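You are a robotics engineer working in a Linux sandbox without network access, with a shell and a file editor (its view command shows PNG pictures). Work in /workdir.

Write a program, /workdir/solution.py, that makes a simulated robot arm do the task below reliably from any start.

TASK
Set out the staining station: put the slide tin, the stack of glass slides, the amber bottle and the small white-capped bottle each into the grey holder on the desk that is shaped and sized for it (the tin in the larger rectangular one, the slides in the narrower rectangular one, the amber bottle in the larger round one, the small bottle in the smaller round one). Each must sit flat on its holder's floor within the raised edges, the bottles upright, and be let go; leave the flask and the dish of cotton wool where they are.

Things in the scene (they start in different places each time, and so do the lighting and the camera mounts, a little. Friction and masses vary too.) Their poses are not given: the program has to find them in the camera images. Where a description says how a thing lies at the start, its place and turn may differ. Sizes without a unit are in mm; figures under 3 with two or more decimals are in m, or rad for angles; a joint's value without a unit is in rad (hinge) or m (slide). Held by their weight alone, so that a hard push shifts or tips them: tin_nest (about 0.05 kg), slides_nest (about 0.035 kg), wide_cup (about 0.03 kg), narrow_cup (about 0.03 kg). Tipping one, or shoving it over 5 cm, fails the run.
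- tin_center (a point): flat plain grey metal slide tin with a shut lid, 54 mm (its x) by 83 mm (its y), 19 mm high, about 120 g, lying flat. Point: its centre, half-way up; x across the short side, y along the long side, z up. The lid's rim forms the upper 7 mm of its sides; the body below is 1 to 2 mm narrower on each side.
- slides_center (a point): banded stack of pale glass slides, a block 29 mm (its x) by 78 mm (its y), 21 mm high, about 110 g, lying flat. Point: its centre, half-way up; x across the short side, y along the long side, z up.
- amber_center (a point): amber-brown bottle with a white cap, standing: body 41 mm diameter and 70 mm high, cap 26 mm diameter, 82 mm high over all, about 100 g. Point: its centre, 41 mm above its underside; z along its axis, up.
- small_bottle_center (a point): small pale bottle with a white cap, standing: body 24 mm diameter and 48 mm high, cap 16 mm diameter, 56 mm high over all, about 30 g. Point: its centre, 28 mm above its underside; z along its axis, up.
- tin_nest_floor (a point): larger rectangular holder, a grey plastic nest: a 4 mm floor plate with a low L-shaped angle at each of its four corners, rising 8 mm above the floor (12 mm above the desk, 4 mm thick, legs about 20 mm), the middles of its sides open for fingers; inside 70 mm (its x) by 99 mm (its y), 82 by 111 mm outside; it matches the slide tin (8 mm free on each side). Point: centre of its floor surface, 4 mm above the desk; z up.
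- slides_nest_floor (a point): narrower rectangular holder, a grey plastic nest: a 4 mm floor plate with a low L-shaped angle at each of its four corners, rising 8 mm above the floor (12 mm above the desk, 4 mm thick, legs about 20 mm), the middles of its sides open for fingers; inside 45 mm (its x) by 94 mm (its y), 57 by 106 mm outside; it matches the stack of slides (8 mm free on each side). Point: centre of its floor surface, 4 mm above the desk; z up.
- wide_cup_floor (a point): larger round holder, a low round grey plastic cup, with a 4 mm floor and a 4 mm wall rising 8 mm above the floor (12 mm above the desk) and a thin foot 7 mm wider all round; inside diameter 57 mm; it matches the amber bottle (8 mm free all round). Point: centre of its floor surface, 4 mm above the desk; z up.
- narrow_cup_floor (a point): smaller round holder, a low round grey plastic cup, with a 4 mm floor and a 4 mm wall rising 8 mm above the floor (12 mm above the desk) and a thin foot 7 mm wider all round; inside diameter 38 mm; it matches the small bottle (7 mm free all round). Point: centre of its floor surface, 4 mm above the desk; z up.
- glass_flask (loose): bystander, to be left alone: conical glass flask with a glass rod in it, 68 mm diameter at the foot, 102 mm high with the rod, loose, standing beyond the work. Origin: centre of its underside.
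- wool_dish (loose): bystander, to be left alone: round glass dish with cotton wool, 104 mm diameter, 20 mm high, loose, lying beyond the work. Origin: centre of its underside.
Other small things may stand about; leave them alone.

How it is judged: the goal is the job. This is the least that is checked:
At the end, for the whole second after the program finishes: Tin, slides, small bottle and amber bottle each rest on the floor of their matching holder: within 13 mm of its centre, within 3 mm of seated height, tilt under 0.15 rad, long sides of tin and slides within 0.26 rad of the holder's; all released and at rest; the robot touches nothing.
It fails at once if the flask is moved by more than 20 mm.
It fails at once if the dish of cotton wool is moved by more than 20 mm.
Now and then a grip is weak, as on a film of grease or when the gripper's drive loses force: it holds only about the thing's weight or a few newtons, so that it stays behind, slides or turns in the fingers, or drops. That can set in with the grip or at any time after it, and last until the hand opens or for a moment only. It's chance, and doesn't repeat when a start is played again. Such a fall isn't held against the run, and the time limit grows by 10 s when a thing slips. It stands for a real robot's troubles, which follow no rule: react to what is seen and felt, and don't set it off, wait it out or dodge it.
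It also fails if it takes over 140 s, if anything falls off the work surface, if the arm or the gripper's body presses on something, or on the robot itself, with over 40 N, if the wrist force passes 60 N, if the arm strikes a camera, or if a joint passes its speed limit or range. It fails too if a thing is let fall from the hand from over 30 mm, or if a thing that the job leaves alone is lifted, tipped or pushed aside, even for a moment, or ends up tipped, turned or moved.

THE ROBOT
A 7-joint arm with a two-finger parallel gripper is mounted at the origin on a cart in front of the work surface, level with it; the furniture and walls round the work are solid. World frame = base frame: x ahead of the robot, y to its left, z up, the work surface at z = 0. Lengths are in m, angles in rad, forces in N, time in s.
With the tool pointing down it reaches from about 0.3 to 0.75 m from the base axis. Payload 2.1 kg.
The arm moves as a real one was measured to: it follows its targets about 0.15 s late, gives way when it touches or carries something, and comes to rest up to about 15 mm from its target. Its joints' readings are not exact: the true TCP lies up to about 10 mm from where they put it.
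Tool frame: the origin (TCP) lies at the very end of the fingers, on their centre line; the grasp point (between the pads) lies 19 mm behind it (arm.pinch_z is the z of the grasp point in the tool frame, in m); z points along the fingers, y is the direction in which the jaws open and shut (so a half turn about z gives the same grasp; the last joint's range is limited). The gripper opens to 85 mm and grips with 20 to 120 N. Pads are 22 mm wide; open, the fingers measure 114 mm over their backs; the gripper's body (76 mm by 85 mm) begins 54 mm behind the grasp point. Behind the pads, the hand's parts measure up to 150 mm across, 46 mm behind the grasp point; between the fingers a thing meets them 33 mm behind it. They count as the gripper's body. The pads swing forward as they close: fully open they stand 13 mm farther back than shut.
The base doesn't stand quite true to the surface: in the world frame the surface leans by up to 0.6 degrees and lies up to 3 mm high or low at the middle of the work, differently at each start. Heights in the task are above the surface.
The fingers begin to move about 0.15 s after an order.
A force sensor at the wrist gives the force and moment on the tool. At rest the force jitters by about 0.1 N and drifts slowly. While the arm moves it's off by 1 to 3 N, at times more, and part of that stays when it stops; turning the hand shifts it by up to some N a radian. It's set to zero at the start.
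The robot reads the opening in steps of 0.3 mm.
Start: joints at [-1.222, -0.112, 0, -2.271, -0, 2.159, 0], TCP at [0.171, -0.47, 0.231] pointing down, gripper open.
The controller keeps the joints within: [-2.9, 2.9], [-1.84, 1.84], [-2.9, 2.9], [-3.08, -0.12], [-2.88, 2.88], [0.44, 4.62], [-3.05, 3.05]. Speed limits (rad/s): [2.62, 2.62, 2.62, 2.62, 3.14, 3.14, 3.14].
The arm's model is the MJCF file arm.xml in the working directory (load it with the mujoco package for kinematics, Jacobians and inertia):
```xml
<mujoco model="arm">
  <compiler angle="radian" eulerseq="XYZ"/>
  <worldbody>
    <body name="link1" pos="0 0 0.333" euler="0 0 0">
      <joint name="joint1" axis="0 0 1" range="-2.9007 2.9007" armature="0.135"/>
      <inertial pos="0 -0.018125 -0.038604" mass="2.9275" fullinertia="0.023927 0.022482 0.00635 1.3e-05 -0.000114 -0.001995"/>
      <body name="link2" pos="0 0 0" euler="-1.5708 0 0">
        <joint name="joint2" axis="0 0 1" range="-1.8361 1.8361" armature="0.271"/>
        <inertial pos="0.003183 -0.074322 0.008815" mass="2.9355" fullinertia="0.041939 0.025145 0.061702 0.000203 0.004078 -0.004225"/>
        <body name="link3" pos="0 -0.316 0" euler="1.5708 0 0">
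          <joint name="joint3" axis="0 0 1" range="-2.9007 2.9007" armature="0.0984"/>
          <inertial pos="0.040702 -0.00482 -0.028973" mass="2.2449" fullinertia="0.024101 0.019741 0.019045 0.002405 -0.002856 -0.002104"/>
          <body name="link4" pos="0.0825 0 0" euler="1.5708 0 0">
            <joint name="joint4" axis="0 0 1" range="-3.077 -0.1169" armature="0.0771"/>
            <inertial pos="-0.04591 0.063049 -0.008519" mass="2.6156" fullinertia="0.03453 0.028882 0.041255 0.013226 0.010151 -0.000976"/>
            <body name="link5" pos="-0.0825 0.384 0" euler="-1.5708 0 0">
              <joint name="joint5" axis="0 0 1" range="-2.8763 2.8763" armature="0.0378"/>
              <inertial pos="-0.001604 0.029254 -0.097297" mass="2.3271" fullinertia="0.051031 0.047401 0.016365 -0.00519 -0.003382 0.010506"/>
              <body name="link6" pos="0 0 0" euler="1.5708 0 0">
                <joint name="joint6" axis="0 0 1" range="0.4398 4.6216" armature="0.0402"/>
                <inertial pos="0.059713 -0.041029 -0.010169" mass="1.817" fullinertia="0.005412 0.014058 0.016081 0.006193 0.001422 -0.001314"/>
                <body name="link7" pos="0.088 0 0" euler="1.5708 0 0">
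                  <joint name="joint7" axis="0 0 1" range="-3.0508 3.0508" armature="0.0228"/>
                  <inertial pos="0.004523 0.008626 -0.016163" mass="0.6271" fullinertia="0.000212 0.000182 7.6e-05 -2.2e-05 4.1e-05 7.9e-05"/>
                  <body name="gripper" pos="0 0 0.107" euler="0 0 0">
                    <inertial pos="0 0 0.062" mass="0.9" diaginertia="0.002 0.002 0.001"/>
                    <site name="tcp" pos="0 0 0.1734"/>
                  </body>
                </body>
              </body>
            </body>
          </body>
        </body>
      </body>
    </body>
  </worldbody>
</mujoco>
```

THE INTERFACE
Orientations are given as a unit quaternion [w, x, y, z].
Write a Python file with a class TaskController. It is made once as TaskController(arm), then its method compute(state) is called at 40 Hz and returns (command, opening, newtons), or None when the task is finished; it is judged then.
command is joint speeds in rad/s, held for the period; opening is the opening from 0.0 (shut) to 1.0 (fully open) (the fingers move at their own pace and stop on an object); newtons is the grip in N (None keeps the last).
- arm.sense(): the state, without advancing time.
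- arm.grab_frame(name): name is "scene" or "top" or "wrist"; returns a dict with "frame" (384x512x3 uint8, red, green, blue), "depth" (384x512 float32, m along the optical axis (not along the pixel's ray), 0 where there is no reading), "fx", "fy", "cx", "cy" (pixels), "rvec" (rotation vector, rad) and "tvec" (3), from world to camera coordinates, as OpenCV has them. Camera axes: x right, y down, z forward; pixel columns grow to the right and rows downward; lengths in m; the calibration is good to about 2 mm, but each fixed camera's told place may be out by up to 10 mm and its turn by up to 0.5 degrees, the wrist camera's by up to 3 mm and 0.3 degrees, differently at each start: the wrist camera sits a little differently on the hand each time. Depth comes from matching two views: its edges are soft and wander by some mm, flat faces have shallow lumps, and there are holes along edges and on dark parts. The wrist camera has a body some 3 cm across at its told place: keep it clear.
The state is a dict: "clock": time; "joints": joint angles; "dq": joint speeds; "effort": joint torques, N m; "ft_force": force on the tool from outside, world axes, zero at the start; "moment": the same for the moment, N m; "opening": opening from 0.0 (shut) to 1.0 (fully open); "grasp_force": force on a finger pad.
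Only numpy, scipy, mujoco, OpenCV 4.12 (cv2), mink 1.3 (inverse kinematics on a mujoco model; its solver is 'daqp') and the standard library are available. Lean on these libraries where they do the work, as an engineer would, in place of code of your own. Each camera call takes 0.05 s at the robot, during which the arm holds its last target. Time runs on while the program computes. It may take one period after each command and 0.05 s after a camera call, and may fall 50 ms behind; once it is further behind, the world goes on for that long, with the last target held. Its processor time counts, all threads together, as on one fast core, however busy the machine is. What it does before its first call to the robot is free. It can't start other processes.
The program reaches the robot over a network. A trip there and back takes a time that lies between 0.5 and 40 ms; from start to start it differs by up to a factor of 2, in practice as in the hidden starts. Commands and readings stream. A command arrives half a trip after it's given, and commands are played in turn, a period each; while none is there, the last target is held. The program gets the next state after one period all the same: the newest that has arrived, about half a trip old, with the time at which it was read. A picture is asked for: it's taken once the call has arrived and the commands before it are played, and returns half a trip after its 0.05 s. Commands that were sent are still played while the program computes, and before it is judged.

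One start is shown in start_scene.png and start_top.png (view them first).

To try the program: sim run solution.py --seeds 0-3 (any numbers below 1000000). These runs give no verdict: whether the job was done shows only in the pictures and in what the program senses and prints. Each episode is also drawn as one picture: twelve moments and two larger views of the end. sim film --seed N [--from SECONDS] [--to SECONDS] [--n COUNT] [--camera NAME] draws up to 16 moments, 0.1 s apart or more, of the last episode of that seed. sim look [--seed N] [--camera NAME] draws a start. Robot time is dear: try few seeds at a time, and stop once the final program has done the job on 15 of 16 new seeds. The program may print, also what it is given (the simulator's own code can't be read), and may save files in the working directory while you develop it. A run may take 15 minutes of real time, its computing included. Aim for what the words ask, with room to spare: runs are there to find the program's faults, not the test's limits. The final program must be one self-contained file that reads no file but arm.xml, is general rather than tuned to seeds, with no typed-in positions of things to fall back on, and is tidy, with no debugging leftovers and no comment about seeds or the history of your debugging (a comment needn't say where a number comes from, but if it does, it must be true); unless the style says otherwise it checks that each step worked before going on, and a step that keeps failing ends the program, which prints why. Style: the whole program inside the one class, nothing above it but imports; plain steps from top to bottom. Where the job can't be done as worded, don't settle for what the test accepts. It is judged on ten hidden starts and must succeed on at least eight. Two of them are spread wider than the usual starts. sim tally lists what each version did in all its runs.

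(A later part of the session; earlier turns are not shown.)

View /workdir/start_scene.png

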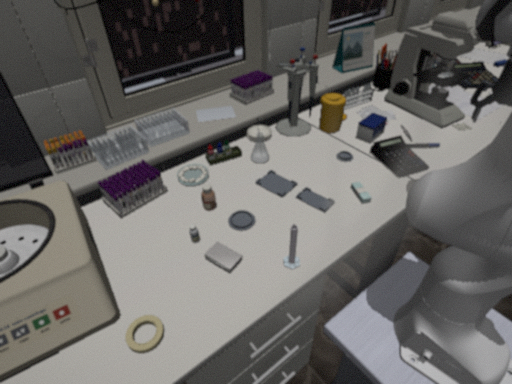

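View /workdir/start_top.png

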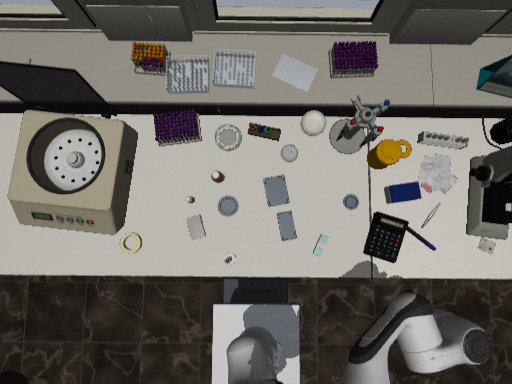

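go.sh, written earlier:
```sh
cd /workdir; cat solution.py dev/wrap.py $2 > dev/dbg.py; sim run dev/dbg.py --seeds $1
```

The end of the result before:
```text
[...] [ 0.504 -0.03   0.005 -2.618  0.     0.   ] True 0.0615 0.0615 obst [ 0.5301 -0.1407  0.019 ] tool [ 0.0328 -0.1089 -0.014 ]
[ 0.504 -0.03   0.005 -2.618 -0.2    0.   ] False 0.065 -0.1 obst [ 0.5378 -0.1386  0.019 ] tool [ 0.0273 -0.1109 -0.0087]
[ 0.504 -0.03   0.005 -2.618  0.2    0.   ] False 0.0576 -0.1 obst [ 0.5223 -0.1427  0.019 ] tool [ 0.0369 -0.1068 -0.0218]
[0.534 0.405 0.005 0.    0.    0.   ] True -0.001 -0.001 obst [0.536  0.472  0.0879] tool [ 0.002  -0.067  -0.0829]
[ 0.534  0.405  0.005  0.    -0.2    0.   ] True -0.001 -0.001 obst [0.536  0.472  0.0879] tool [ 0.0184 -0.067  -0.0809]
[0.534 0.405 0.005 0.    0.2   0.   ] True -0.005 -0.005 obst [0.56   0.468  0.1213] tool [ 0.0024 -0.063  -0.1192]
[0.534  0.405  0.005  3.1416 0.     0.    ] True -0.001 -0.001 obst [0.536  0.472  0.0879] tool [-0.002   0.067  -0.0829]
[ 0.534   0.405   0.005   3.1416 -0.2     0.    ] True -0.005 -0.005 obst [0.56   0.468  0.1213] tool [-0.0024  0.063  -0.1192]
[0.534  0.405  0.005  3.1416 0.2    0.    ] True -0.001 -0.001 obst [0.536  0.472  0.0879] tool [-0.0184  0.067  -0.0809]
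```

```bash
cd /workdir && bash dev/go.sh 404,406 2>&1 | cut -c1-200
```

```text
seed 404: ran (92.06 s, 11.82 s of it while the program computed)
  peaks (forces smoothed over 0.04 s; joint_speed as a share of its limit): {'wrist_N': 13.52, 'joint_speed': 0.6}
  printed:
    tag 01552120
      15.9 f8 near [5. 3.] yaw 0.26 mf 0.015
      15.9 f8 fit tin share 1.00 d [-1.9  0.5  0.4] [ 0.   -0.    0.01] z 0.4 tilt 0.000 gap 82.1
      15.9 f8 PICK tin [ 0.513 -0.171  0.001  0.272  0.     0.   ] room 0.051
      19.3 f9 fit tin share 1.00 d [ 1.   2.1 -0.1] [ 0.   -0.    0.01] z 19.0 tilt 0.003 gap 51.6
      19.3 f9 route 0.051 [ 0. -0.]
      21.3 f10 fit tin share 1.00 d [-0.1 -1.5  0. ] [-0.   -0.   -0.01] z 32.2 tilt 0.003 gap 51.6
      21.3 f10 near [ 5. -1.] yaw 0.00 mf 0.027
      23.5 f10 touch at 4.0 force 3.5
      23.6 f11 fit tin share 1.00 d [ 0.1 -0.4 -0. ] [-0. -0. -0.] z 5.2 tilt 0.004 gap 51.6
      25.4 f12 near [-1. -1.] yaw 0.00 mf 0.087
      25.4 f12 fit tin share 1.00 d [0.1 0.6 4.4] [ 0.   -0.    0.01] z 4.4 tilt 0.002 gap 82.1
      25.4 f12 SEAT tin [-0.2 -1.2  4.4] yaw 0.010 tilt 0.002
    25.4 s: tin seen seated in its holder
      28.3 f13 near [-6.  2.] yaw 0.52 mf 0.045
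      28.3 f13 fit slides share 1.00 d [-0.  -0.2 -0.7] [-0.01 -0.   -0.02] z -0.7 tilt 0.009 gap 55.3
      28.3 f13 PICK slides [ 0.506 -0.026  0.002  0.507  0.     0.   ] room 0.012
    31.9 s: slides to be tried again: it fell from the hand
      33.9 f14 fit slides share 0.97 d [-1.6 -0.6 -0.6] [ 0.01  0.   -0.03] z -0.6 tilt 0.008 gap 34.3
      36.4 f15 near [0. 2.] yaw 0.52 mf 0.059
      36.4 f15 fit slides share 1.00 d [ 0.4  0.3 -0.8] [0.   0.   0.01] z -0.8 tilt 0.003 gap 55.3
      36.4 f15 PICK slides [ 0.506 -0.026  0.002  0.531  0.     0.   ] room 0.012
      40.0 f16 fit slides share 0.99 d [ 1.   0.6 -0.2] [ 0.   -0.   -0.01] z 18.3 tilt 0.005 gap 27.5
      40.7 f16 route 0.15 [-0.  0.]
      44.8 f16 route 0.15 [-0.  0.]
      46.8 f17 fit slides share 1.00 d [ 0.  -0.5 -0.1] [-0.01  0.   -0.  ] z 34.7 tilt 0.148 gap 27.5
      46.8 f17 near [-7.  0.] yaw -0.06 mf 0.024
      49.3 f18 fit slides share 1.00 d [-0.   0.7  0.1] [0.01 0.   0.  ] z 5.5 tilt 0.165 gap 27.5
      52.9 f19 near [0. 0.] yaw 3.01 mf 0.166
      52.9 f19 fit slides share 0.99 d [-0.4  0.4  3.3] [ 0.   -0.    0.03] z 3.3 tilt 0.003 gap 69.2
      52.9 f19 SEAT slides [ 0.9 -1.9  3.3] yaw 0.043 tilt 0.003
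    52.9 s: slides seen seated in its holder
      57.4 f20 near [12.  4.] yaw 0.00 mf 0.028
      57.4 f20 fit small bottle share 0.97 d [ 0.7 -0.3  0.3] [ 0.02 -0.04  0.  ] z 0.3 tilt 0.042 gap 51.9
      57.4 f20 PICK small bottle [ 0.622 -0.257  0.018 -0.262  0.     0.   ] room 0.052
      60.7 f21 fit small bottle share 0.97 d [ 0.8 -0.3  0. ] [-0.01  0.01 -0.  ] z 20.4 tilt 0.030 gap 21.7
      60.7 f21 route 0.067 [-0. -0.]
      63.9 f22 fit small bottle share 0.98 d [ 0.  -0.4  0.2] [-0.01 -0.   -0.  ] z 32.5 tilt 0.009 gap 21.7
      63.9 f22 near [-8. -1.] yaw 0.00 mf 0.032
      66.2 f23 fit small bottle share 0.97 d [-0.1  0.3 -0.1] [ 0.01  0.   -0.  ] z 4.2 tilt 0.017 gap 21.7
      68.5 f24 near [-2. -2.] yaw 0.00 mf 0.058
      68.5 f24 fit small bottle share 0.98 d [1.1 1.6 4.4] [ 0.03 -0.02 -0.  ] z 4.4 tilt 0.035 gap 51.9
      68.5 f24 SEAT small bottle [-1.  -0.7  4.4] yaw 0.000 tilt 0.035
    68.5 s: small bottle seen seated in its holder
      70.6 f25 near [-2. -8.] yaw 0.00 mf 0.018
      70.6 f25 fit amber bottle share 0.99 d [-0.7  1.  -0.2] [ 0.    0.05 -0.  ] z -0.2 tilt 0.047 gap 68.9
      70.6 f25 PICK amber bottle [0.395 0.332 0.037 0.524 0.    0.   ] room 0.036
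      74.0 f26 fit amber bottle share 0.70 d [-2.8 -8.7 -1.9] [-0.39  0.14 -0.01] z 23.5 tilt 0.423 gap 24.8
      74.6 f26 touch at 24.6 force 5.0
    75.9 s: amber bottle to be tried again: it slid in the fingers
      77.0 f27 fit amber bottle share 0.99 d [-1.3  0.1 -0.2] [-0.03  0.06  0.  ] z -0.2 tilt 0.065 gap 84.9
      78.4 f28 near [0. 2.] yaw 0.00 mf 0.007
      78.4 f28 fit amber bottle share 0.99 d [-1.5 -0.5 -0.3] [-0.01  0.04 -0.  ] z -0.3 tilt 0.039 gap 68.9
      78.4 f28 PICK amber bottle [0.394 0.333 0.037 0.524 0.    0.   ] room 0.036
      81.7 f29 fit amber bottle share 1.00 d [ 0.5  0.5 -0.1] [-0.  0. -0.] z 18.9 tilt 0.047 gap 38.0
      81.7 f29 route 0.087 [0. 0.]
      85.1 f30 fit amber bottle share 1.00 d [ 0.2  0.  -0.1] [ 0.   -0.01 -0.  ] z 28.1 tilt 0.017 gap 38.0
      85.1 f30 near [ 1. 10.] yaw 0.00 mf 0.034
      87.9 f31 fit amber bottle share 0.99 d [-0.6 -0.1  0.1] [-0.    0.01 -0.  ] z 3.9 tilt 0.012 gap 38.0
      89.8 f32 near [2. 0.] yaw 0.00 mf 0.025
      89.8 f32 fit amber bottle share 0.99 d [-2.  -0.9  3.8] [-0.01  0.04 -0.  ] z 3.8 tilt 0.043 gap 68.9
      89.8 f32 SEAT amber bottle [ 0.  -0.6  3.8] yaw 0.000 tilt 0.043
    89.8 s: amber bottle seen seated in its holder
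    The staining station is set out.
seed 406: ran (68.47 s, 5.97 s of it while the program computed)
  peaks (forces smoothed over 0.04 s; joint_speed as a share of its limit): {'wrist_N': 8.48, 'joint_speed': 0.59}
  printed:
    tag 01555921
      13.4 f8 near [-1.  5.] yaw 1.05 mf 0.016
      13.4 f8 fit tin share 1.00 d [-0.7 -1.2  0.5] [-0.   -0.   -0.06] z 0.5 tilt 0.002 gap 82.1
      13.4 f8 PICK tin [ 0.504 -0.005  0.001  0.992  0.     0.   ] room 0.028
      16.9 f9 fit tin share 1.00 d [-0.  -2.8  5.4] [-0.2   0.   -0.01] z 24.8 tilt 0.200 gap 51.2
      16.9 f9 route 0.051 [-0.  0.]
      19.3 f10 fit tin share 1.00 d [-0.1  0.4  0. ] [ 0.   -0.    0.01] z 35.6 tilt 0.202 gap 51.2
      19.3 f10 near [-5.  2.] yaw -0.04 mf 0.016
      22.0 f11 fit tin share 1.00 d [ 0.3 -0.4  0.4] [ 0.01 -0.   -0.  ] z 9.3 tilt 0.192 gap 51.2
      23.9 f12 near [ 1. -1.] yaw 0.00 mf 0.096
      23.9 f12 fit tin share 1.00 d [-0.7 -1.3  4.4] [-0.   -0.   -0.06] z 4.4 tilt 0.001 gap 82.1
      23.9 f12 SEAT tin [ 0.8 -0.9  4.4] yaw -0.018 tilt 0.001
    23.9 s: tin seen seated in its holder
      25.6 f13 near [ 0. -2.] yaw 0.00 mf 0.047
      25.6 f13 fit slides share 1.00 d [-0.8  1.3 -0.7] [-0.   -0.    0.04] z -0.7 tilt 0.004 gap 55.3
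      25.6 f13 PICK slides [0.537 0.206 0.002 0.041 0.    0.   ] room 0.021
      29.3 f14 fit slides share 1.00 d [0.  1.  0.1] [ 0.   -0.    0.01] z 18.3 tilt 0.005 gap 27.5
      29.3 f14 route 0.053 [ 0. -0.]
      33.5 f15 fit slides share 1.00 d [ 0.  -0.4  0. ] [-0.  0.  0.] z 33.1 tilt 0.013 gap 27.5
      33.5 f15 near [10. -3.] yaw 0.20 mf 0.027
      35.9 f16 fit slides share 1.00 d [ 0.  -0.2 -0. ] [ 0. -0.  0.] z 3.2 tilt 0.001 gap 27.5
      37.8 f17 near [0. 0.] yaw 0.13 mf 0.166
      37.8 f17 fit slides share 1.00 d [-0.1 -0.7  3.3] [-0.   -0.    0.09] z 3.3 tilt 0.005 gap 55.3
      37.8 f17 SEAT slides [-0.  -0.6  3.3] yaw 0.016 tilt 0.005
    37.8 s: slides seen seated in its holder
      40.4 f18 near [-8.  8.] yaw 0.00 mf 0.014
      40.4 f18 fit small bottle share 0.98 d [-1.  -1.1  0.4] [-0.02  0.04 -0.  ] z 0.4 tilt 0.044 gap 51.9
      40.4 f18 PICK small bottle [ 0.638  0.042  0.018 -0.     0.     0.   ] room 0.030
      43.7 f19 fit small bottle share 0.97 d [-0.4  0.7  0.2] [0.02 0.   0.  ] z 20.0 tilt 0.041 gap 21.7
      43.7 f19 route 0.068 [ 0. -0.]
      47.0 f20 fit small bottle share 0.98 d [0.  0.2 0.1] [0.01 0.   0.  ] z 32.8 tilt 0.014 gap 21.7
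      47.0 f20 near [7. 0.] yaw 0.00 mf 0.023
      49.0 f20 touch at 4.5 force 3.5
      49.1 f21 fit small bottle share 0.98 d [ 0.   0.2 -0.3] [ 0.01 -0.    0.  ] z 4.9 tilt 0.013 gap 21.7
      50.9 f22 near [0. 0.] yaw 0.00 mf 0.047
      50.9 f22 fit small bottle share 0.98 d [ 0.3 -1.   4.6] [-0.04  0.05  0.  ] z 4.6 tilt 0.061 gap 51.9
      50.9 f22 SEAT small bottle [ 0.5 -1.   4.6] yaw 0.000 tilt 0.061
    50.9 s: small bottle seen seated in its holder
      54.4 f23 near [ -8. -10.] yaw 0.00 mf 0.012
      54.4 f23 fit amber bottle share 0.99 d [0.9 1.5 0. ] [ 0.03 -0.03 -0.  ] z 0.0 tilt 0.042 gap 68.9
      54.4 f23 PICK amber bottle [0.399 0.308 0.037 0.    0.    0.   ] room 0.074
      57.8 f24 fit amber bottle share 0.99 d [-0.4  0.1  0.7] [0.   0.01 0.  ] z 21.5 tilt 0.038 gap 38.4
      57.8 f24 route 0.085 [0. 0.]
      61.9 f25 fit amber bottle share 0.99 d [-0.   0.3 -0.5] [ 0. -0. -0.] z 34.9 tilt 0.054 gap 38.4
      61.9 f25 near [5. 3.] yaw 0.00 mf 0.028
      64.3 f25 touch at 3.4 force 3.5
      64.4 f26 fit amber bottle share 0.99 d [0.  0.2 0.3] [ 0.01  0.   -0.  ] z 4.9 tilt 0.037 gap 38.4
      66.3 f27 near [-2.  0.] yaw 0.00 mf 0.024
      66.3 f27 fit amber bottle share 0.99 d [2.3 0.  4. ] [ 0.03 -0.03 -0.  ] z 4.0 tilt 0.044 gap 68.9
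      66.3 f27 SEAT amber bottle [ 0.9 -1.5  4. ] yaw 0.000 tilt 0.044
    66.3 s: amber bottle seen seated in its holder
    The staining station is set out.
seed 404 drawn, picture: /workdir/pics/film_90_404.png
seed 406 drawn, picture: /workdir/pics/film_90_406.png
2 run
```

View /workdir/pics/film_90_404.png

```bash
cd /workdir && bash dev/go.sh 410 dev/topple.py 2>&1 | cut -c1-170
```

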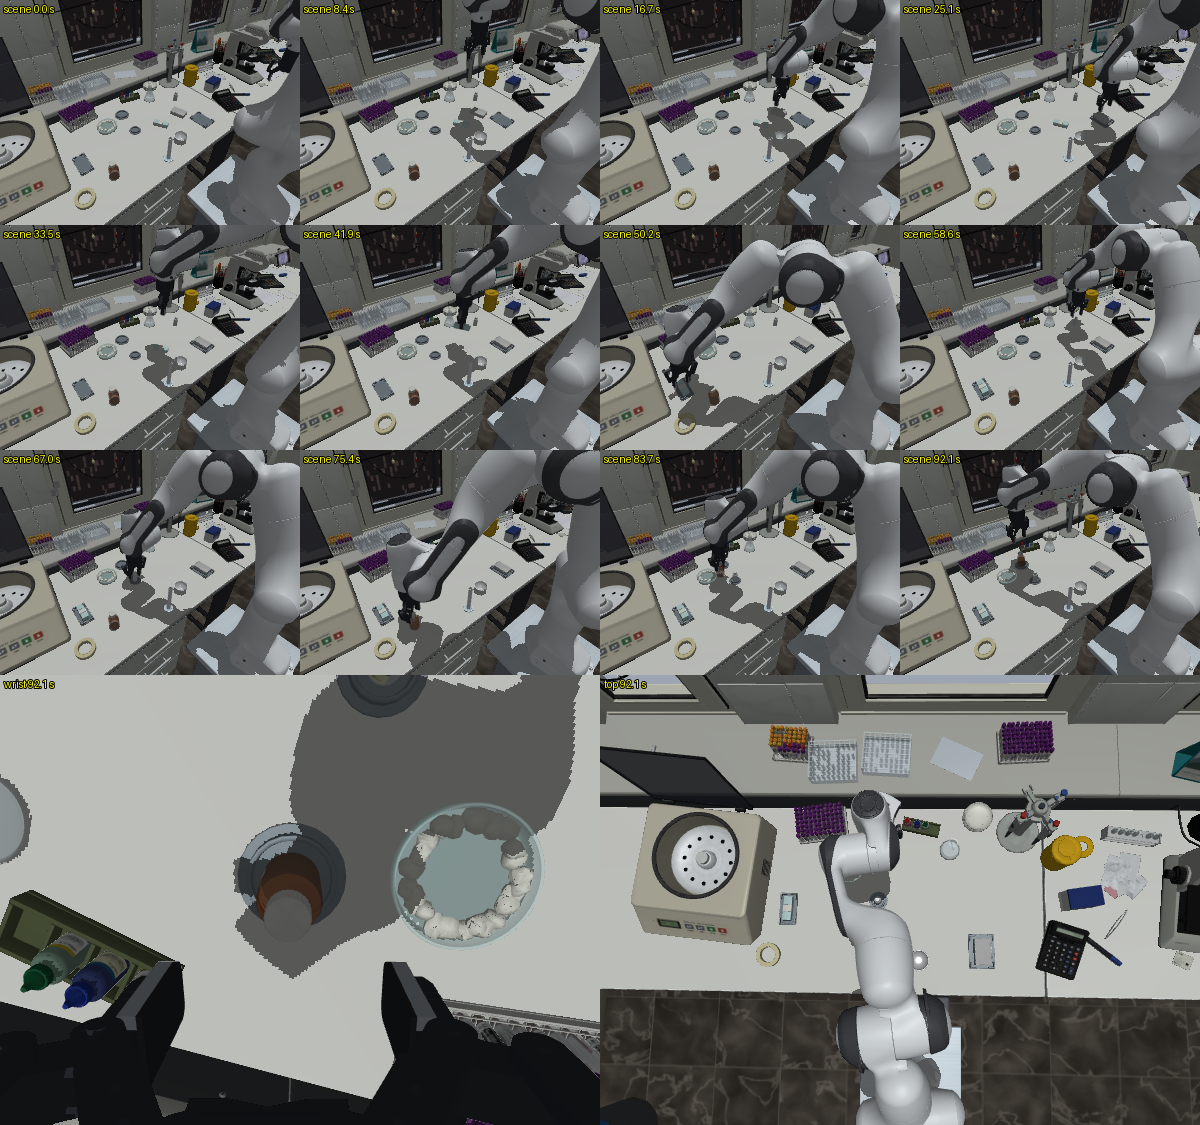

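```text
seed 410: ran (98.72 s, 7.67 s of it while the program computed)
  peaks (forces smoothed over 0.04 s; joint_speed as a share of its limit): {'wrist_N': 5.41, 'joint_speed': 0.67}
  printed:
    tag 14878663
      12.7 f8 near [-4. 10.] yaw 0.00 mf 0.035
      12.7 f8 fit small bottle share 0.98 d [ 1.1 -0.4  0.3] [-0.05  0.    0.  ] z 0.3 tilt 0.049 gap 51.9
      12.7 f8 PICK small bottle [0.621 0.038 0.018 0.262 0.    0.   ] room 0.025
      15.9 f9 fit small bottle share 0.97 d [-0.   1.5  0.1] [0.04 0.01 0.  ] z 20.4 tilt 0.014 gap 21.7
      15.9 f9 route 0.049 [ 0. -0.]
    21.2 s: small bottle to be tried again: TOPPLED ON PURPOSE
      24.0 f10 fit small bottle share 0.98 d [ 0.6  2.3 -1.2] [0.09 0.01 0.  ] z 11.4 tilt 1.580 gap 84.9
      27.8 f11 near [-22.  -25.4] yaw 0.87 mf 0.039
      27.8 f11 fit small bottle share 0.99 d [0.6 2.9 2.4] [0.09 0.01 0.  ] z 11.4 tilt 1.581 gap 51.9
      27.8 f11 PICK small bottle [ 0.505  0.02   0.01  -2.36  -0.785  0.   ] room 0.019
      29.6 f12 fit small bottle share 0.98 d [-0.4 -2.4  1. ] [-0.03  0.01 -0.  ] z 11.8 tilt 1.596 gap 51.9
      32.8 f13 fit small bottle share 0.99 d [ 1.1  0.3 -1.9] [ 0.01 -0.02 -0.  ] z 33.6 tilt 1.575 gap 21.4
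      32.8 f13 route 0.09 [-0.  0.]
      35.7 f13 route 0.09 [-0.  0.]
      36.6 f13 route 0.09 [-0.  0.]
      38.6 f14 fit small bottle share 0.98 d [-0.   0.3 -0. ] [ 0.01 -0.   -0.  ] z 35.0 tilt 0.082 gap 21.4
      41.3 f14 touch at 3.7 force 3.5
      41.4 f15 fit small bottle share 0.99 d [-0.1 -0.3  0.1] [-0.01  0.   -0.  ] z 0.7 tilt 0.022 gap 21.4
      44.5 f16 near [6. 2.] yaw 0.00 mf 0.025
      44.5 f16 fit small bottle share 0.97 d [ 0.5 -0.7  0.2] [ 0.01 -0.05  0.  ] z 0.2 tilt 0.049 gap 51.9
      44.5 f16 PICK small bottle [ 0.526  0.03   0.018 -1.309  0.     0.   ] room 0.038
      47.8 f17 fit small bottle share 0.98 d [-0.8  1.   0.2] [-0.01  0.02  0.  ] z 21.5 tilt 0.026 gap 21.7
      47.8 f17 route 0.067 [-0.  0.]
      49.5 f18 fit small bottle share 0.98 d [ 0.3  0.2 -0. ] [ 0.01 -0.01 -0.  ] z 30.9 tilt 0.035 gap 21.7
      49.5 f18 near [ 1. -6.] yaw 0.00 mf 0.027
      52.0 f19 fit small bottle share 0.98 d [ 0.  0. -0.] [ 0. -0. -0.] z 4.2 tilt 0.038 gap 21.7
      53.8 f20 near [0. 0.] yaw 0.00 mf 0.057
      53.8 f20 fit small bottle share 0.96 d [ 0.4 -0.7  4.3] [ 0.01 -0.02  0.  ] z 4.3 tilt 0.026 gap 51.9
      53.8 f20 SEAT small bottle [-0.2 -1.4  4.3] yaw 0.000 tilt 0.026
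    53.8 s: small bottle seen seated in its holder
      56.1 f21 near [ 6. -2.] yaw 0.00 mf 0.011
      56.1 f21 fit amber bottle share 0.99 d [-1.5 -1.7 -0.1] [-0.02  0.03  0.  ] z -0.1 tilt 0.034 gap 68.9
      56.1 f21 PICK amber bottle [ 0.475 -0.302  0.037 -0.785  0.     0.   ] room 0.033
      59.5 f22 fit amber bottle share 0.99 d [-0.4  0.1  0. ] [0. 0. 0.] z 19.2 tilt 0.036 gap 38.4
      59.5 f22 route 0.069 [-0. -0.]
    65.5 s: amber bottle to be tried again: TOPPLED ON PURPOSE
      68.2 f23 fit amber bottle share 0.98 d [-0.1 -0.7 -0.1] [-0.04  0.02 -0.  ] z 20.6 tilt 1.590 gap 84.9
      72.0 f24 near [-29.4 -34.4] yaw 0.87 mf 0.017
      72.0 f24 fit amber bottle share 0.98 d [ 0.  -2.8  0.3] [-0.05  0.02 -0.  ] z 20.5 tilt 1.588 gap 68.9
      72.0 f24 PICK amber bottle [ 0.485 -0.271  0.014 -2.217 -0.785  0.   ] room 0.042
      73.7 f25 fit amber bottle share 1.00 d [-0.1 -2.6  2.8] [-0.02 -0.    0.  ] z 20.5 tilt 1.585 gap 68.9
      76.8 f26 fit amber bottle share 0.99 d [1.1 0.4 0.3] [ 0.01 -0.01  0.  ] z 38.6 tilt 1.582 gap 39.0
      76.8 f26 route 0.065 [-0.  0.]
      81.3 f27 fit amber bottle share 0.99 d [-0.2 -0.6 -0.1] [-0.01  0.    0.  ] z 38.4 tilt 0.095 gap 39.0
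      83.9 f27 touch at 3.4 force 3.5
      84.0 f28 fit amber bottle share 1.00 d [ 0.1  0.2 -0.1] [ 0.01 -0.   -0.  ] z 0.1 tilt 0.021 gap 39.0
      87.4 f29 near [ 4. -2.] yaw 0.00 mf 0.008
      87.4 f29 fit amber bottle share 1.00 d [ 1.6 -1.1 -0.1] [-0.02 -0.04  0.  ] z -0.1 tilt 0.044 gap 68.9
      87.4 f29 PICK amber bottle [ 0.492 -0.277  0.037 -1.833  0.     0.   ] room 0.028
      90.9 f30 fit amber bottle share 1.00 d [0.8 1.1 0.3] [-0.   -0.01 -0.  ] z 19.8 tilt 0.047 gap 38.4
      90.9 f30 route 0.087 [-0.  0.]
      93.0 f31 fit amber bottle share 1.00 d [-0.1  0.2 -0. ] [ 0.  0. -0.] z 31.5 tilt 0.050 gap 38.4
      93.0 f31 near [-1.  6.] yaw 0.00 mf 0.029
      95.3 f32 fit amber bottle share 0.99 d [-0.2  0.1 -0.2] [0. 0. 0.] z 3.8 tilt 0.042 gap 38.4
      97.3 f33 near [0. 0.] yaw 0.00 mf 0.016
      97.3 f33 fit amber bottle share 0.99 d [ 0.8 -0.3  3.9] [ 0.01 -0.03  0.  ] z 3.9 tilt 0.035 gap 68.9
      97.3 f33 SEAT amber bottle [-0.9 -0.9  3.9] yaw 0.000 tilt 0.035
    97.3 s: amber bottle seen seated in its holder
    Stopped: test over
seed 410 drawn, picture: /workdir/pics/film_91_410.png
1 run
```

```bash
cd /workdir && sim run solution.py --seeds 500-507 2>&1 | cut -c1-170
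```

```text
seed 500: ran (77.38 s, 10.72 s of it while the program computed)
  peaks (forces smoothed over 0.04 s; joint_speed as a share of its limit): {'wrist_N': 6.28, 'joint_speed': 0.58}
  printed:
    34.3 s: tin seen seated in its holder
    50.5 s: slides seen seated in its holder
    63.9 s: small bottle seen seated in its holder
    75.2 s: amber bottle seen seated in its holder
    The staining station is set out.
seed 501: ran (71.31 s, 4.75 s of it while the program computed)
  peaks (forces smoothed over 0.04 s; joint_speed as a share of its limit): {'wrist_N': 8.98, 'joint_speed': 0.61}
  printed:
    23.2 s: tin seen seated in its holder
    37.2 s: slides seen seated in its holder
    56.5 s: small bottle seen seated in its holder
    69.1 s: amber bottle seen seated in its holder
    The staining station is set out.
seed 502: ran (73.28 s, 8.68 s of it while the program computed)
  peaks (forces smoothed over 0.04 s; joint_speed as a share of its limit): {'wrist_N': 7.74, 'joint_speed': 0.58}
  printed:
    27.7 s: tin seen seated in its holder
    45.2 s: slides seen seated in its holder
    57.3 s: small bottle seen seated in its holder
    71.1 s: amber bottle seen seated in its holder
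    The staining station is set out.
seed 503: ran (72.13 s, 5.9 s of it while the program computed)
  peaks (forces smoothed over 0.04 s; joint_speed as a share of its limit): {'wrist_N': 6.93, 'joint_speed': 0.56}
  printed:
    17.6 s: tin to be tried again: it fell from the hand
    32.1 s: tin seen seated in its holder
    44.0 s: slides seen seated in its holder
    57.9 s: small bottle seen seated in its holder
    70.0 s: amber bottle seen seated in its holder
    The staining station is set out.
seed 504: ran (69.16 s, 4.72 s of it while the program computed)
  peaks (forces smoothed over 0.04 s; joint_speed as a share of its limit): {'wrist_N': 8.03, 'joint_speed': 0.61}
  printed:
    24.0 s: tin seen seated in its holder
    39.3 s: slides seen seated in its holder
    53.0 s: small bottle seen seated in its holder
    67.0 s: amber bottle seen seated in its holder
    The staining station is set out.
seed 505: ran (64.23 s, 5.46 s of it while the program computed)
  peaks (forces smoothed over 0.04 s; joint_speed as a share of its limit): {'wrist_N': 7.46, 'joint_speed': 0.61}
  printed:
    24.2 s: tin seen seated in its holder
    36.0 s: small bottle seen seated in its holder
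    47.6 s: amber bottle seen seated in its holder
    61.9 s: slides seen seated in its holder
    The staining station is set out.
seed 506: ran (66.18 s, 4.9 s of it while the program computed)
  peaks (forces smoothed over 0.04 s; joint_speed as a share of its limit): {'wrist_N': 6.57, 'joint_speed': 0.57}
  printed:
    16.1 s: tin to be tried again: it fell from the hand
    28.8 s: tin seen seated in its holder
    40.6 s: slides seen seated in its holder
    51.9 s: small bottle seen seated in its holder
    64.0 s: amber bottle seen seated in its holder
    The staining station is set out.
seed 507: ran (74.7 s, 10.28 s of it while the program computed)
  peaks (forces smoothed over 0.04 s; joint_speed as a share of its limit): {'wrist_N': 6.41, 'joint_speed': 0.66}
  printed:
    29.6 s: tin seen seated in its holder
    45.1 s: slides seen seated in its holder
    59.7 s: small bottle seen seated in its holder
    72.5 s: amber bottle seen seated in its holder
    The staining station is set out.
seed 500 drawn, picture: /workdir/pics/film_99_500.png
seed 501 drawn, picture: /workdir/pics/film_99_501.png
seed 502 drawn, picture: /workdir/pics/film_99_502.png
seed 503 drawn, picture: /workdir/pics/film_99_503.png
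seed 504 drawn, picture: /workdir/pics/film_99_504.png
seed 505 drawn, picture: /workdir/pics/film_99_505.png
seed 506 drawn, picture: /workdir/pics/film_99_506.png
seed 507 drawn, picture: /workdir/pics/film_99_507.png
8 run
```

```bash
cd /workdir && cat > dev/first.py <<'E'
    def place(s,th): raise s.Stop('first lift done')
E
cp pics/film_99_503.png pics/keep_503.png; cp pics/film_99_506.png pics/keep_506.png
bash dev/go.sh 503,506 dev/first.py 2>&1 | cut -c1-170
```

```bash
cd /workdir && sim run solution.py --seeds 508-515 2>&1 | cut -c1-170
```

```text
seed 503: ran (19.17 s, 3.37 s of it while the program computed)
  peaks (forces smoothed over 0.04 s; joint_speed as a share of its limit): {'wrist_N': 7.07, 'joint_speed': 0.39}
  printed:
    tag 50368688
      14.1 f8 near [-5.  7.] yaw 1.57 mf 0.015
      14.1 f8 fit tin share 1.00 d [-1.4  0.   0.4] [0.   0.   0.04] z 0.4 tilt 0.002 gap 82.1
      14.1 f8 PICK tin [6.610e-01 2.310e-01 1.000e-03 1.608e+00 0.000e+00 0.000e+00] room 0.026
      17.8 f9 fit tin share 1.00 d [-0.  -0.5  0. ] [ 0.   -0.   -0.02] z 17.9 tilt 0.005 gap 51.2
    Stopped: first lift done
seed 506: ran (17.77 s, 2.92 s of it while the program computed)
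  peaks (forces smoothed over 0.04 s; joint_speed as a share of its limit): {'wrist_N': 6.47, 'joint_speed': 0.4}
  printed:
    tag 50371258
      13.1 f8 near [3. 1.] yaw 2.75 mf 0.011
      13.1 f8 fit tin share 1.00 d [ 0.2 -0.8  0.4] [-0.   -0.    0.02] z 0.4 tilt 0.002 gap 69.9
      13.1 f8 PICK tin [ 0.486 -0.307  0.001 -0.37   0.     0.   ] room 0.022
      16.4 f9 fit tin share 1.00 d [-0.3 -0.1 -0.2] [-0.  0. -0.] z 19.1 tilt 0.004 gap 51.2
    Stopped: first lift done
seed 503 drawn, picture: /workdir/pics/film_101_503.png
seed 506 drawn, picture: /workdir/pics/film_101_506.png
2 run
```

```text
seed 508: ran (80.66 s, 4.92 s of it while the program computed)
  peaks (forces smoothed over 0.04 s; joint_speed as a share of its limit): {'wrist_N': 11.44, 'joint_speed': 0.55}
  printed:
    23.6 s: tin seen seated in its holder
    37.9 s: slides seen seated in its holder
    46.2 s: small bottle to be tried again: it slid in the fingers
    59.0 s: small bottle seen seated in its holder
    66.3 s: amber bottle to be tried again: it slid in the fingers
    78.5 s: amber bottle seen seated in its holder
    The staining station is set out.
seed 509: ran (65.03 s, 4.25 s of it while the program computed)
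  peaks (forces smoothed over 0.04 s; joint_speed as a share of its limit): {'wrist_N': 9.28, 'joint_speed': 0.5}
  printed:
    23.4 s: tin seen seated in its holder
    35.4 s: slides seen seated in its holder
    48.8 s: small bottle seen seated in its holder
    62.9 s: amber bottle seen seated in its holder
    The staining station is set out.
seed 510: ran (69.78 s, 5.52 s of it while the program computed)
  peaks (forces smoothed over 0.04 s; joint_speed as a share of its limit): {'wrist_N': 7.88, 'joint_speed': 0.63}
  printed:
    23.9 s: tin seen seated in its holder
    41.4 s: slides seen seated in its holder
    55.5 s: small bottle seen seated in its holder
    67.6 s: amber bottle seen seated in its holder
    The staining station is set out.
seed 511: ran (65.47 s, 4.48 s of it while the program computed)
  peaks (forces smoothed over 0.04 s; joint_speed as a share of its limit): {'wrist_N': 7.01, 'joint_speed': 0.64}
  printed:
    24.2 s: tin seen seated in its holder
    35.9 s: slides seen seated in its holder
    48.1 s: small bottle seen seated in its holder
    63.3 s: amber bottle seen seated in its holder
    The staining station is set out.
seed 512: ran (69.33 s, 5.22 s of it while the program computed)
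  peaks (forces smoothed over 0.04 s; joint_speed as a share of its limit): {'wrist_N': 9.83, 'joint_speed': 0.58}
  printed:
    24.1 s: tin seen seated in its holder
    39.5 s: slides seen seated in its holder
    54.5 s: small bottle seen seated in its holder
    67.2 s: amber bottle seen seated in its holder
    The staining station is set out.
seed 513: ran (66.79 s, 4.53 s of it while the program computed)
  peaks (forces smoothed over 0.04 s; joint_speed as a share of its limit): {'wrist_N': 8.6, 'joint_speed': 0.47}
  printed:
    24.9 s: tin seen seated in its holder
    41.0 s: slides seen seated in its holder
    52.5 s: small bottle seen seated in its holder
    64.6 s: amber bottle seen seated in its holder
    The staining station is set out.
seed 514: ran (61.54 s, 3.84 s of it while the program computed)
  peaks (forces smoothed over 0.04 s; joint_speed as a share of its limit): {'wrist_N': 9.75, 'joint_speed': 0.6}
  printed:
    22.0 s: tin seen seated in its holder
    34.0 s: slides seen seated in its holder
    46.0 s: small bottle seen seated in its holder
    59.4 s: amber bottle seen seated in its holder
    The staining station is set out.
seed 515: ran (63.65 s, 5.69 s of it while the program computed)
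  peaks (forces smoothed over 0.04 s; joint_speed as a share of its limit): {'wrist_N': 9.84, 'joint_speed': 0.59}
  printed:
    22.8 s: tin seen seated in its holder
    38.2 s: slides seen seated in its holder
    49.4 s: small bottle seen seated in its holder
    61.5 s: amber bottle seen seated in its holder
    The staining station is set out.
seed 508 drawn, picture: /workdir/pics/film_109_508.png
seed 509 drawn, picture: /workdir/pics/film_109_509.png
seed 510 drawn, picture: /workdir/pics/film_109_510.png
seed 511 drawn, picture: /workdir/pics/film_109_511.png
seed 512 drawn, picture: /workdir/pics/film_109_512.png
seed 513 drawn, picture: /workdir/pics/film_109_513.png
seed 514 drawn, picture: /workdir/pics/film_109_514.png
seed 515 drawn, picture: /workdir/pics/film_109_515.png
8 run
```

```bash
cd /workdir && python - <<'E'
import cv2,numpy as np,glob
fs=[f'pics/film_99_{s}.png' for s in range(500,508)]+[f'pics/film_109_{s}.png' for s in range(508,516)]
fs=[f.replace('film_99_503','keep_503').replace('film_99_506','keep_506') for f in fs]
T=[]
for s,f in zip(range(500,516),fs):
    im=cv2.imread(f); a=cv2.resize(im[790:1010,730:1080],None,fx=1.7,fy=1.7,interpolation=cv2.INTER_CUBIC)
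    b=cv2.resize(im[470:650,930:1170],(int(240*374/180),374),interpolation=cv2.INTER_CUBIC)
    t=np.hstack([a,b]); cv2.putText(t,str(s),(5,25),0,.9,(0,0,255),2); T.append(t)
for k in range(2): cv2.imwrite(f'pics/end{k}.png',np.vstack([np.hstack(T[8*k+2*i:8*k+2*i+2]) for i in range(4)]))
E
sim tally | tail -6; awk 'length>110' solution.py; grep -niE 'seed|debug|todo:|pickle|open\(' solution.py; wc -l solution.py
```

View /workdir/pics/end0.png

View /workdir/pics/end1.png

```text
version 19, solution.py: 8 runs, on seeds 400-407; peak wrist force 9 N, highest fall 11 mm, largest shift of a thing to be left alone 0 mm
version 20, dev/dbg.py: 2 runs, on seeds 404,406; peak wrist force 2 N, highest fall 0 mm, largest shift of a thing to be left alone 0 mm
version 21, dev/dbg.py: 2 runs, on seeds 404,406; peak wrist force 14 N, highest fall 1 mm, largest shift of a thing to be left alone 0 mm
version 22, dev/dbg.py: 1 runs, on seeds 410; peak wrist force 5 N, highest fall 7 mm, largest shift of a thing to be left alone 0 mm
version 23, solution.py as it stands: 16 runs, on seeds 500-515; peak wrist force 11 N, highest fall 1 mm, largest shift of a thing to be left alone 0 mm
version 24, dev/dbg.py: 2 runs, on seeds 503,506; peak wrist force 7 N, highest fall 0 mm, largest shift of a thing to be left alone 0 mm
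970 solution.py
```

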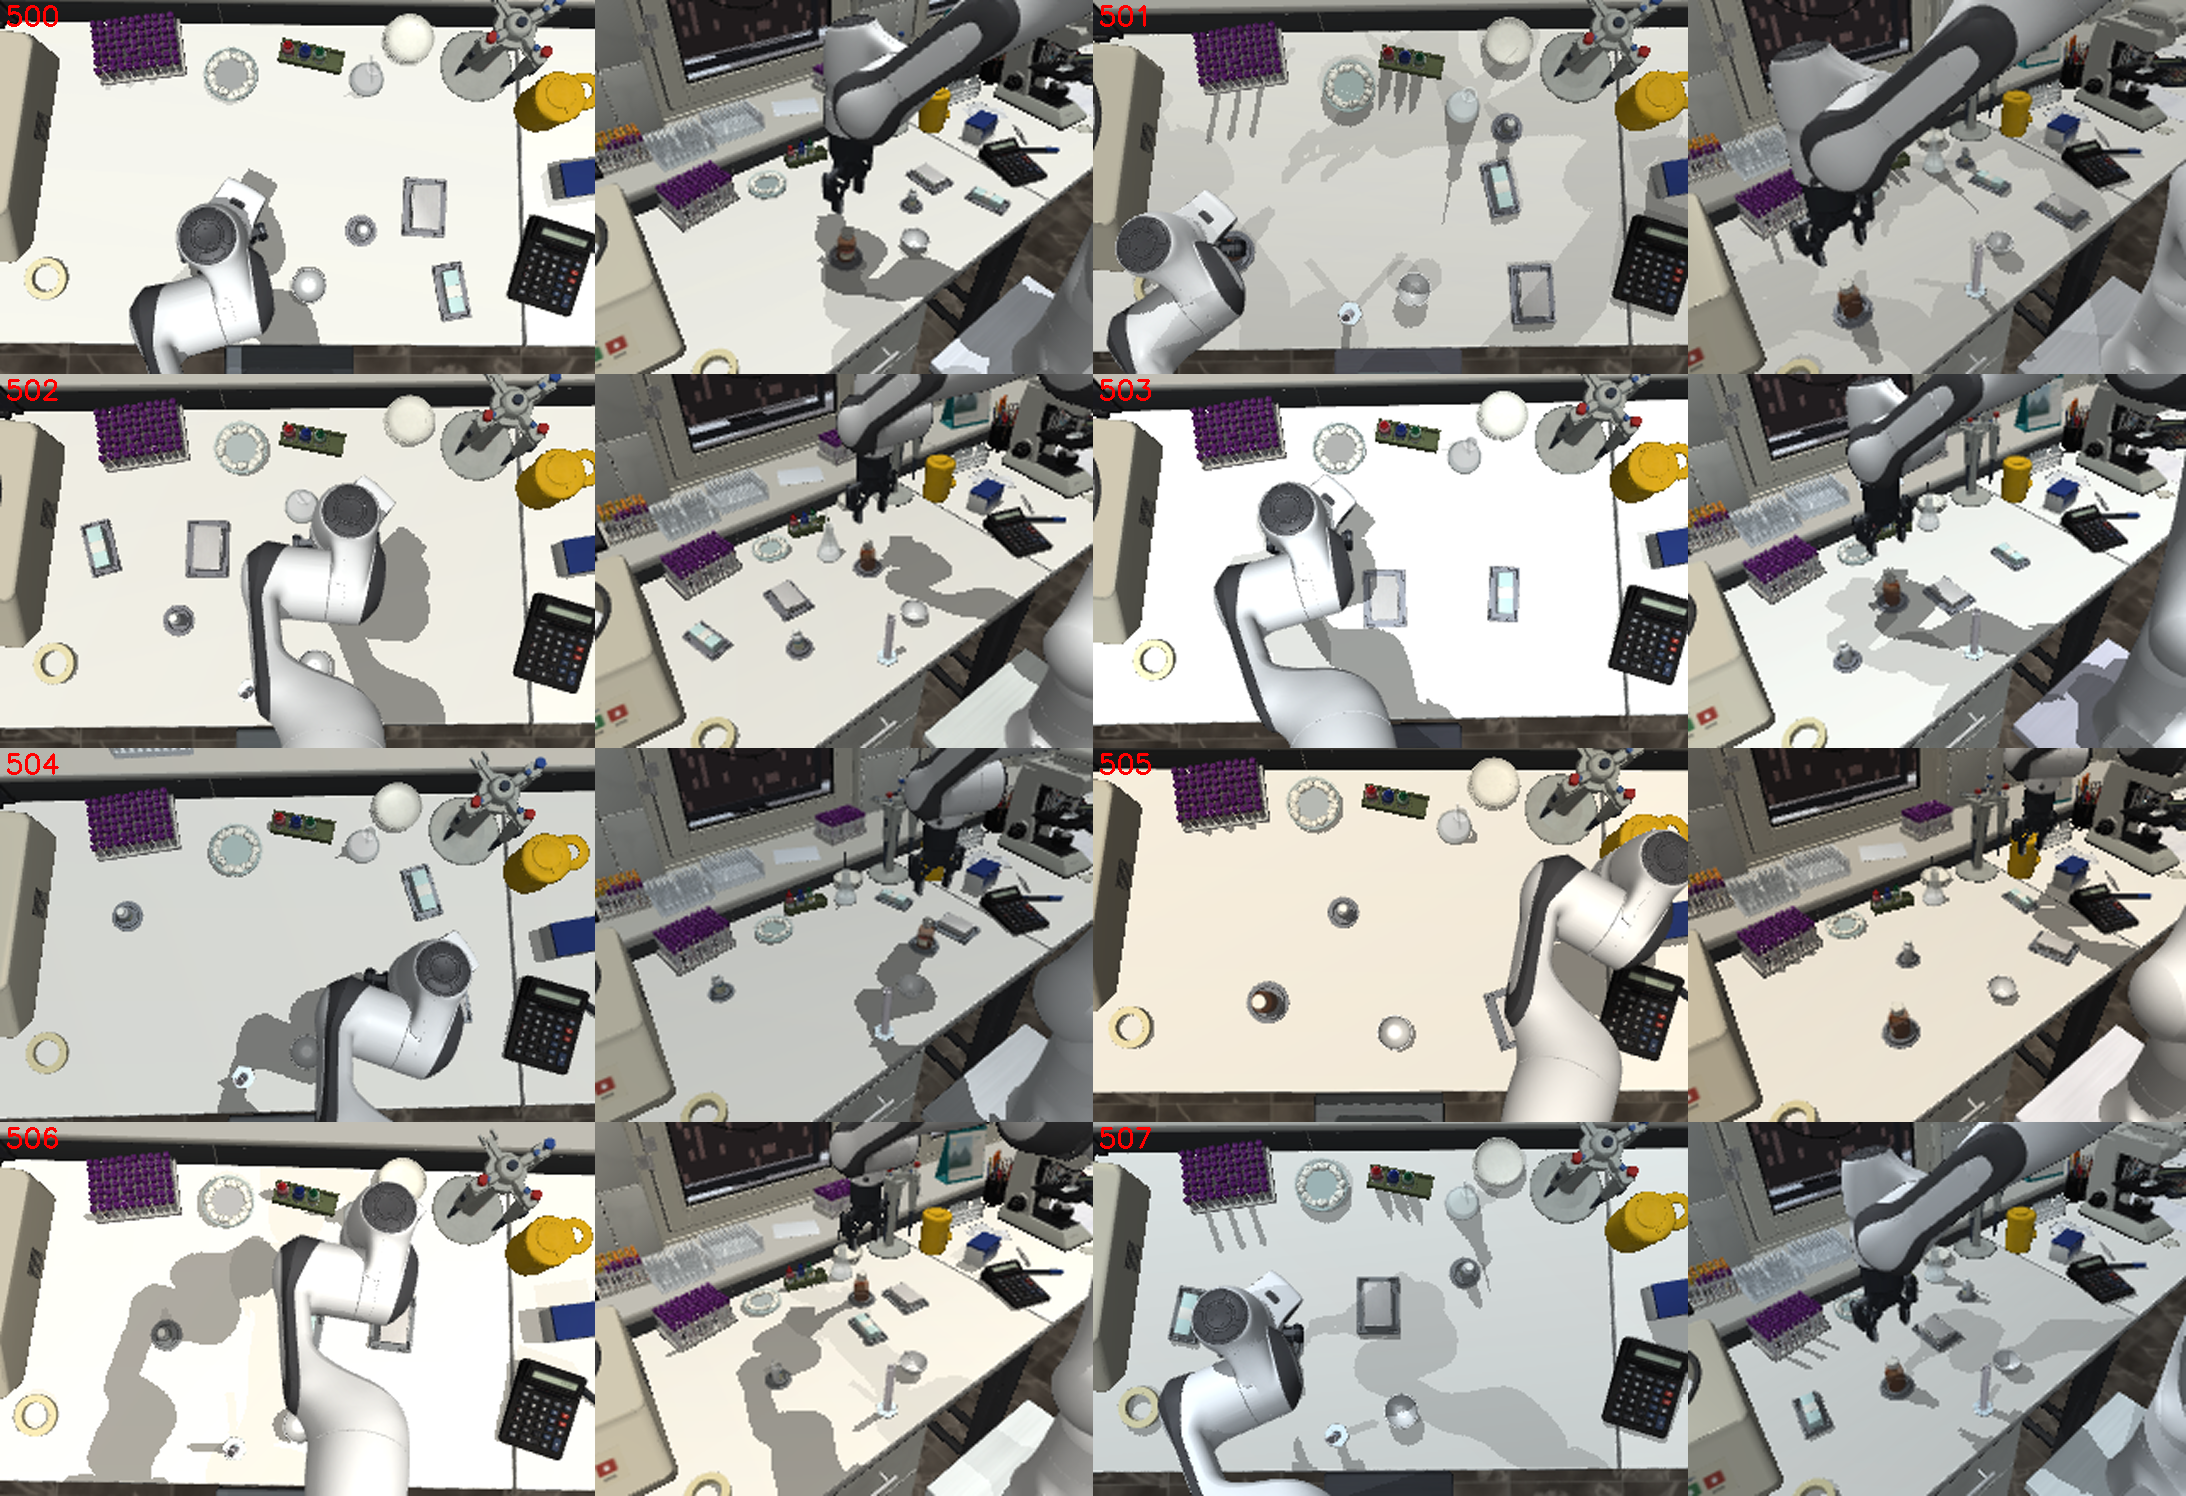

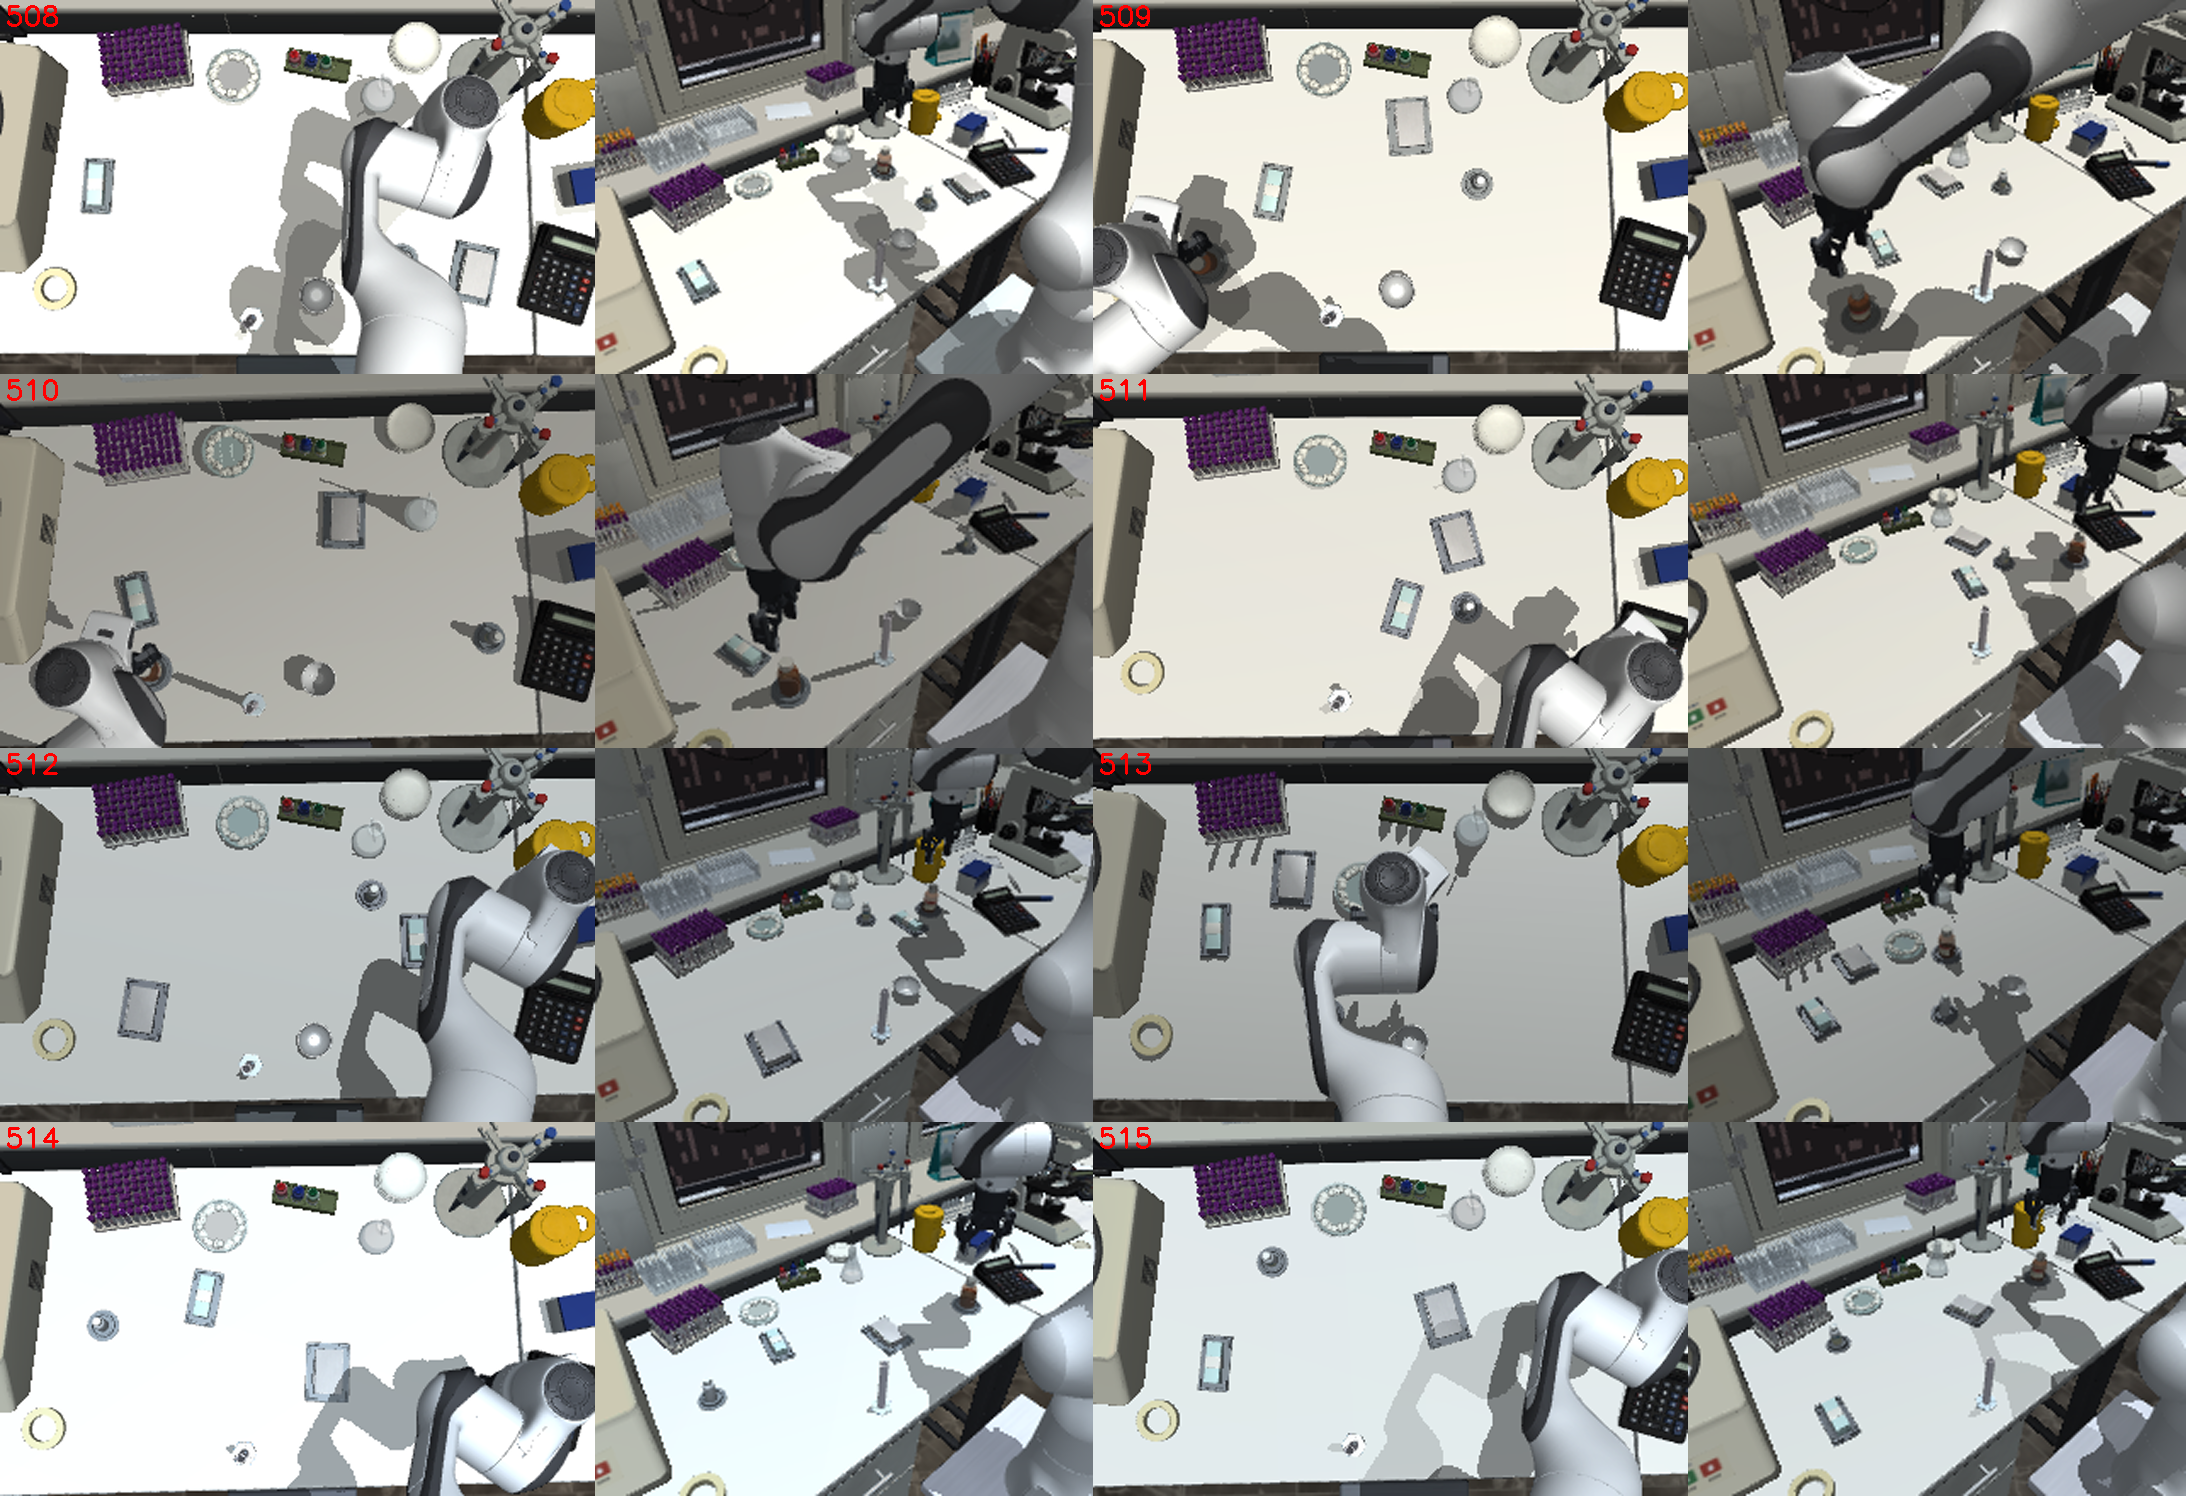

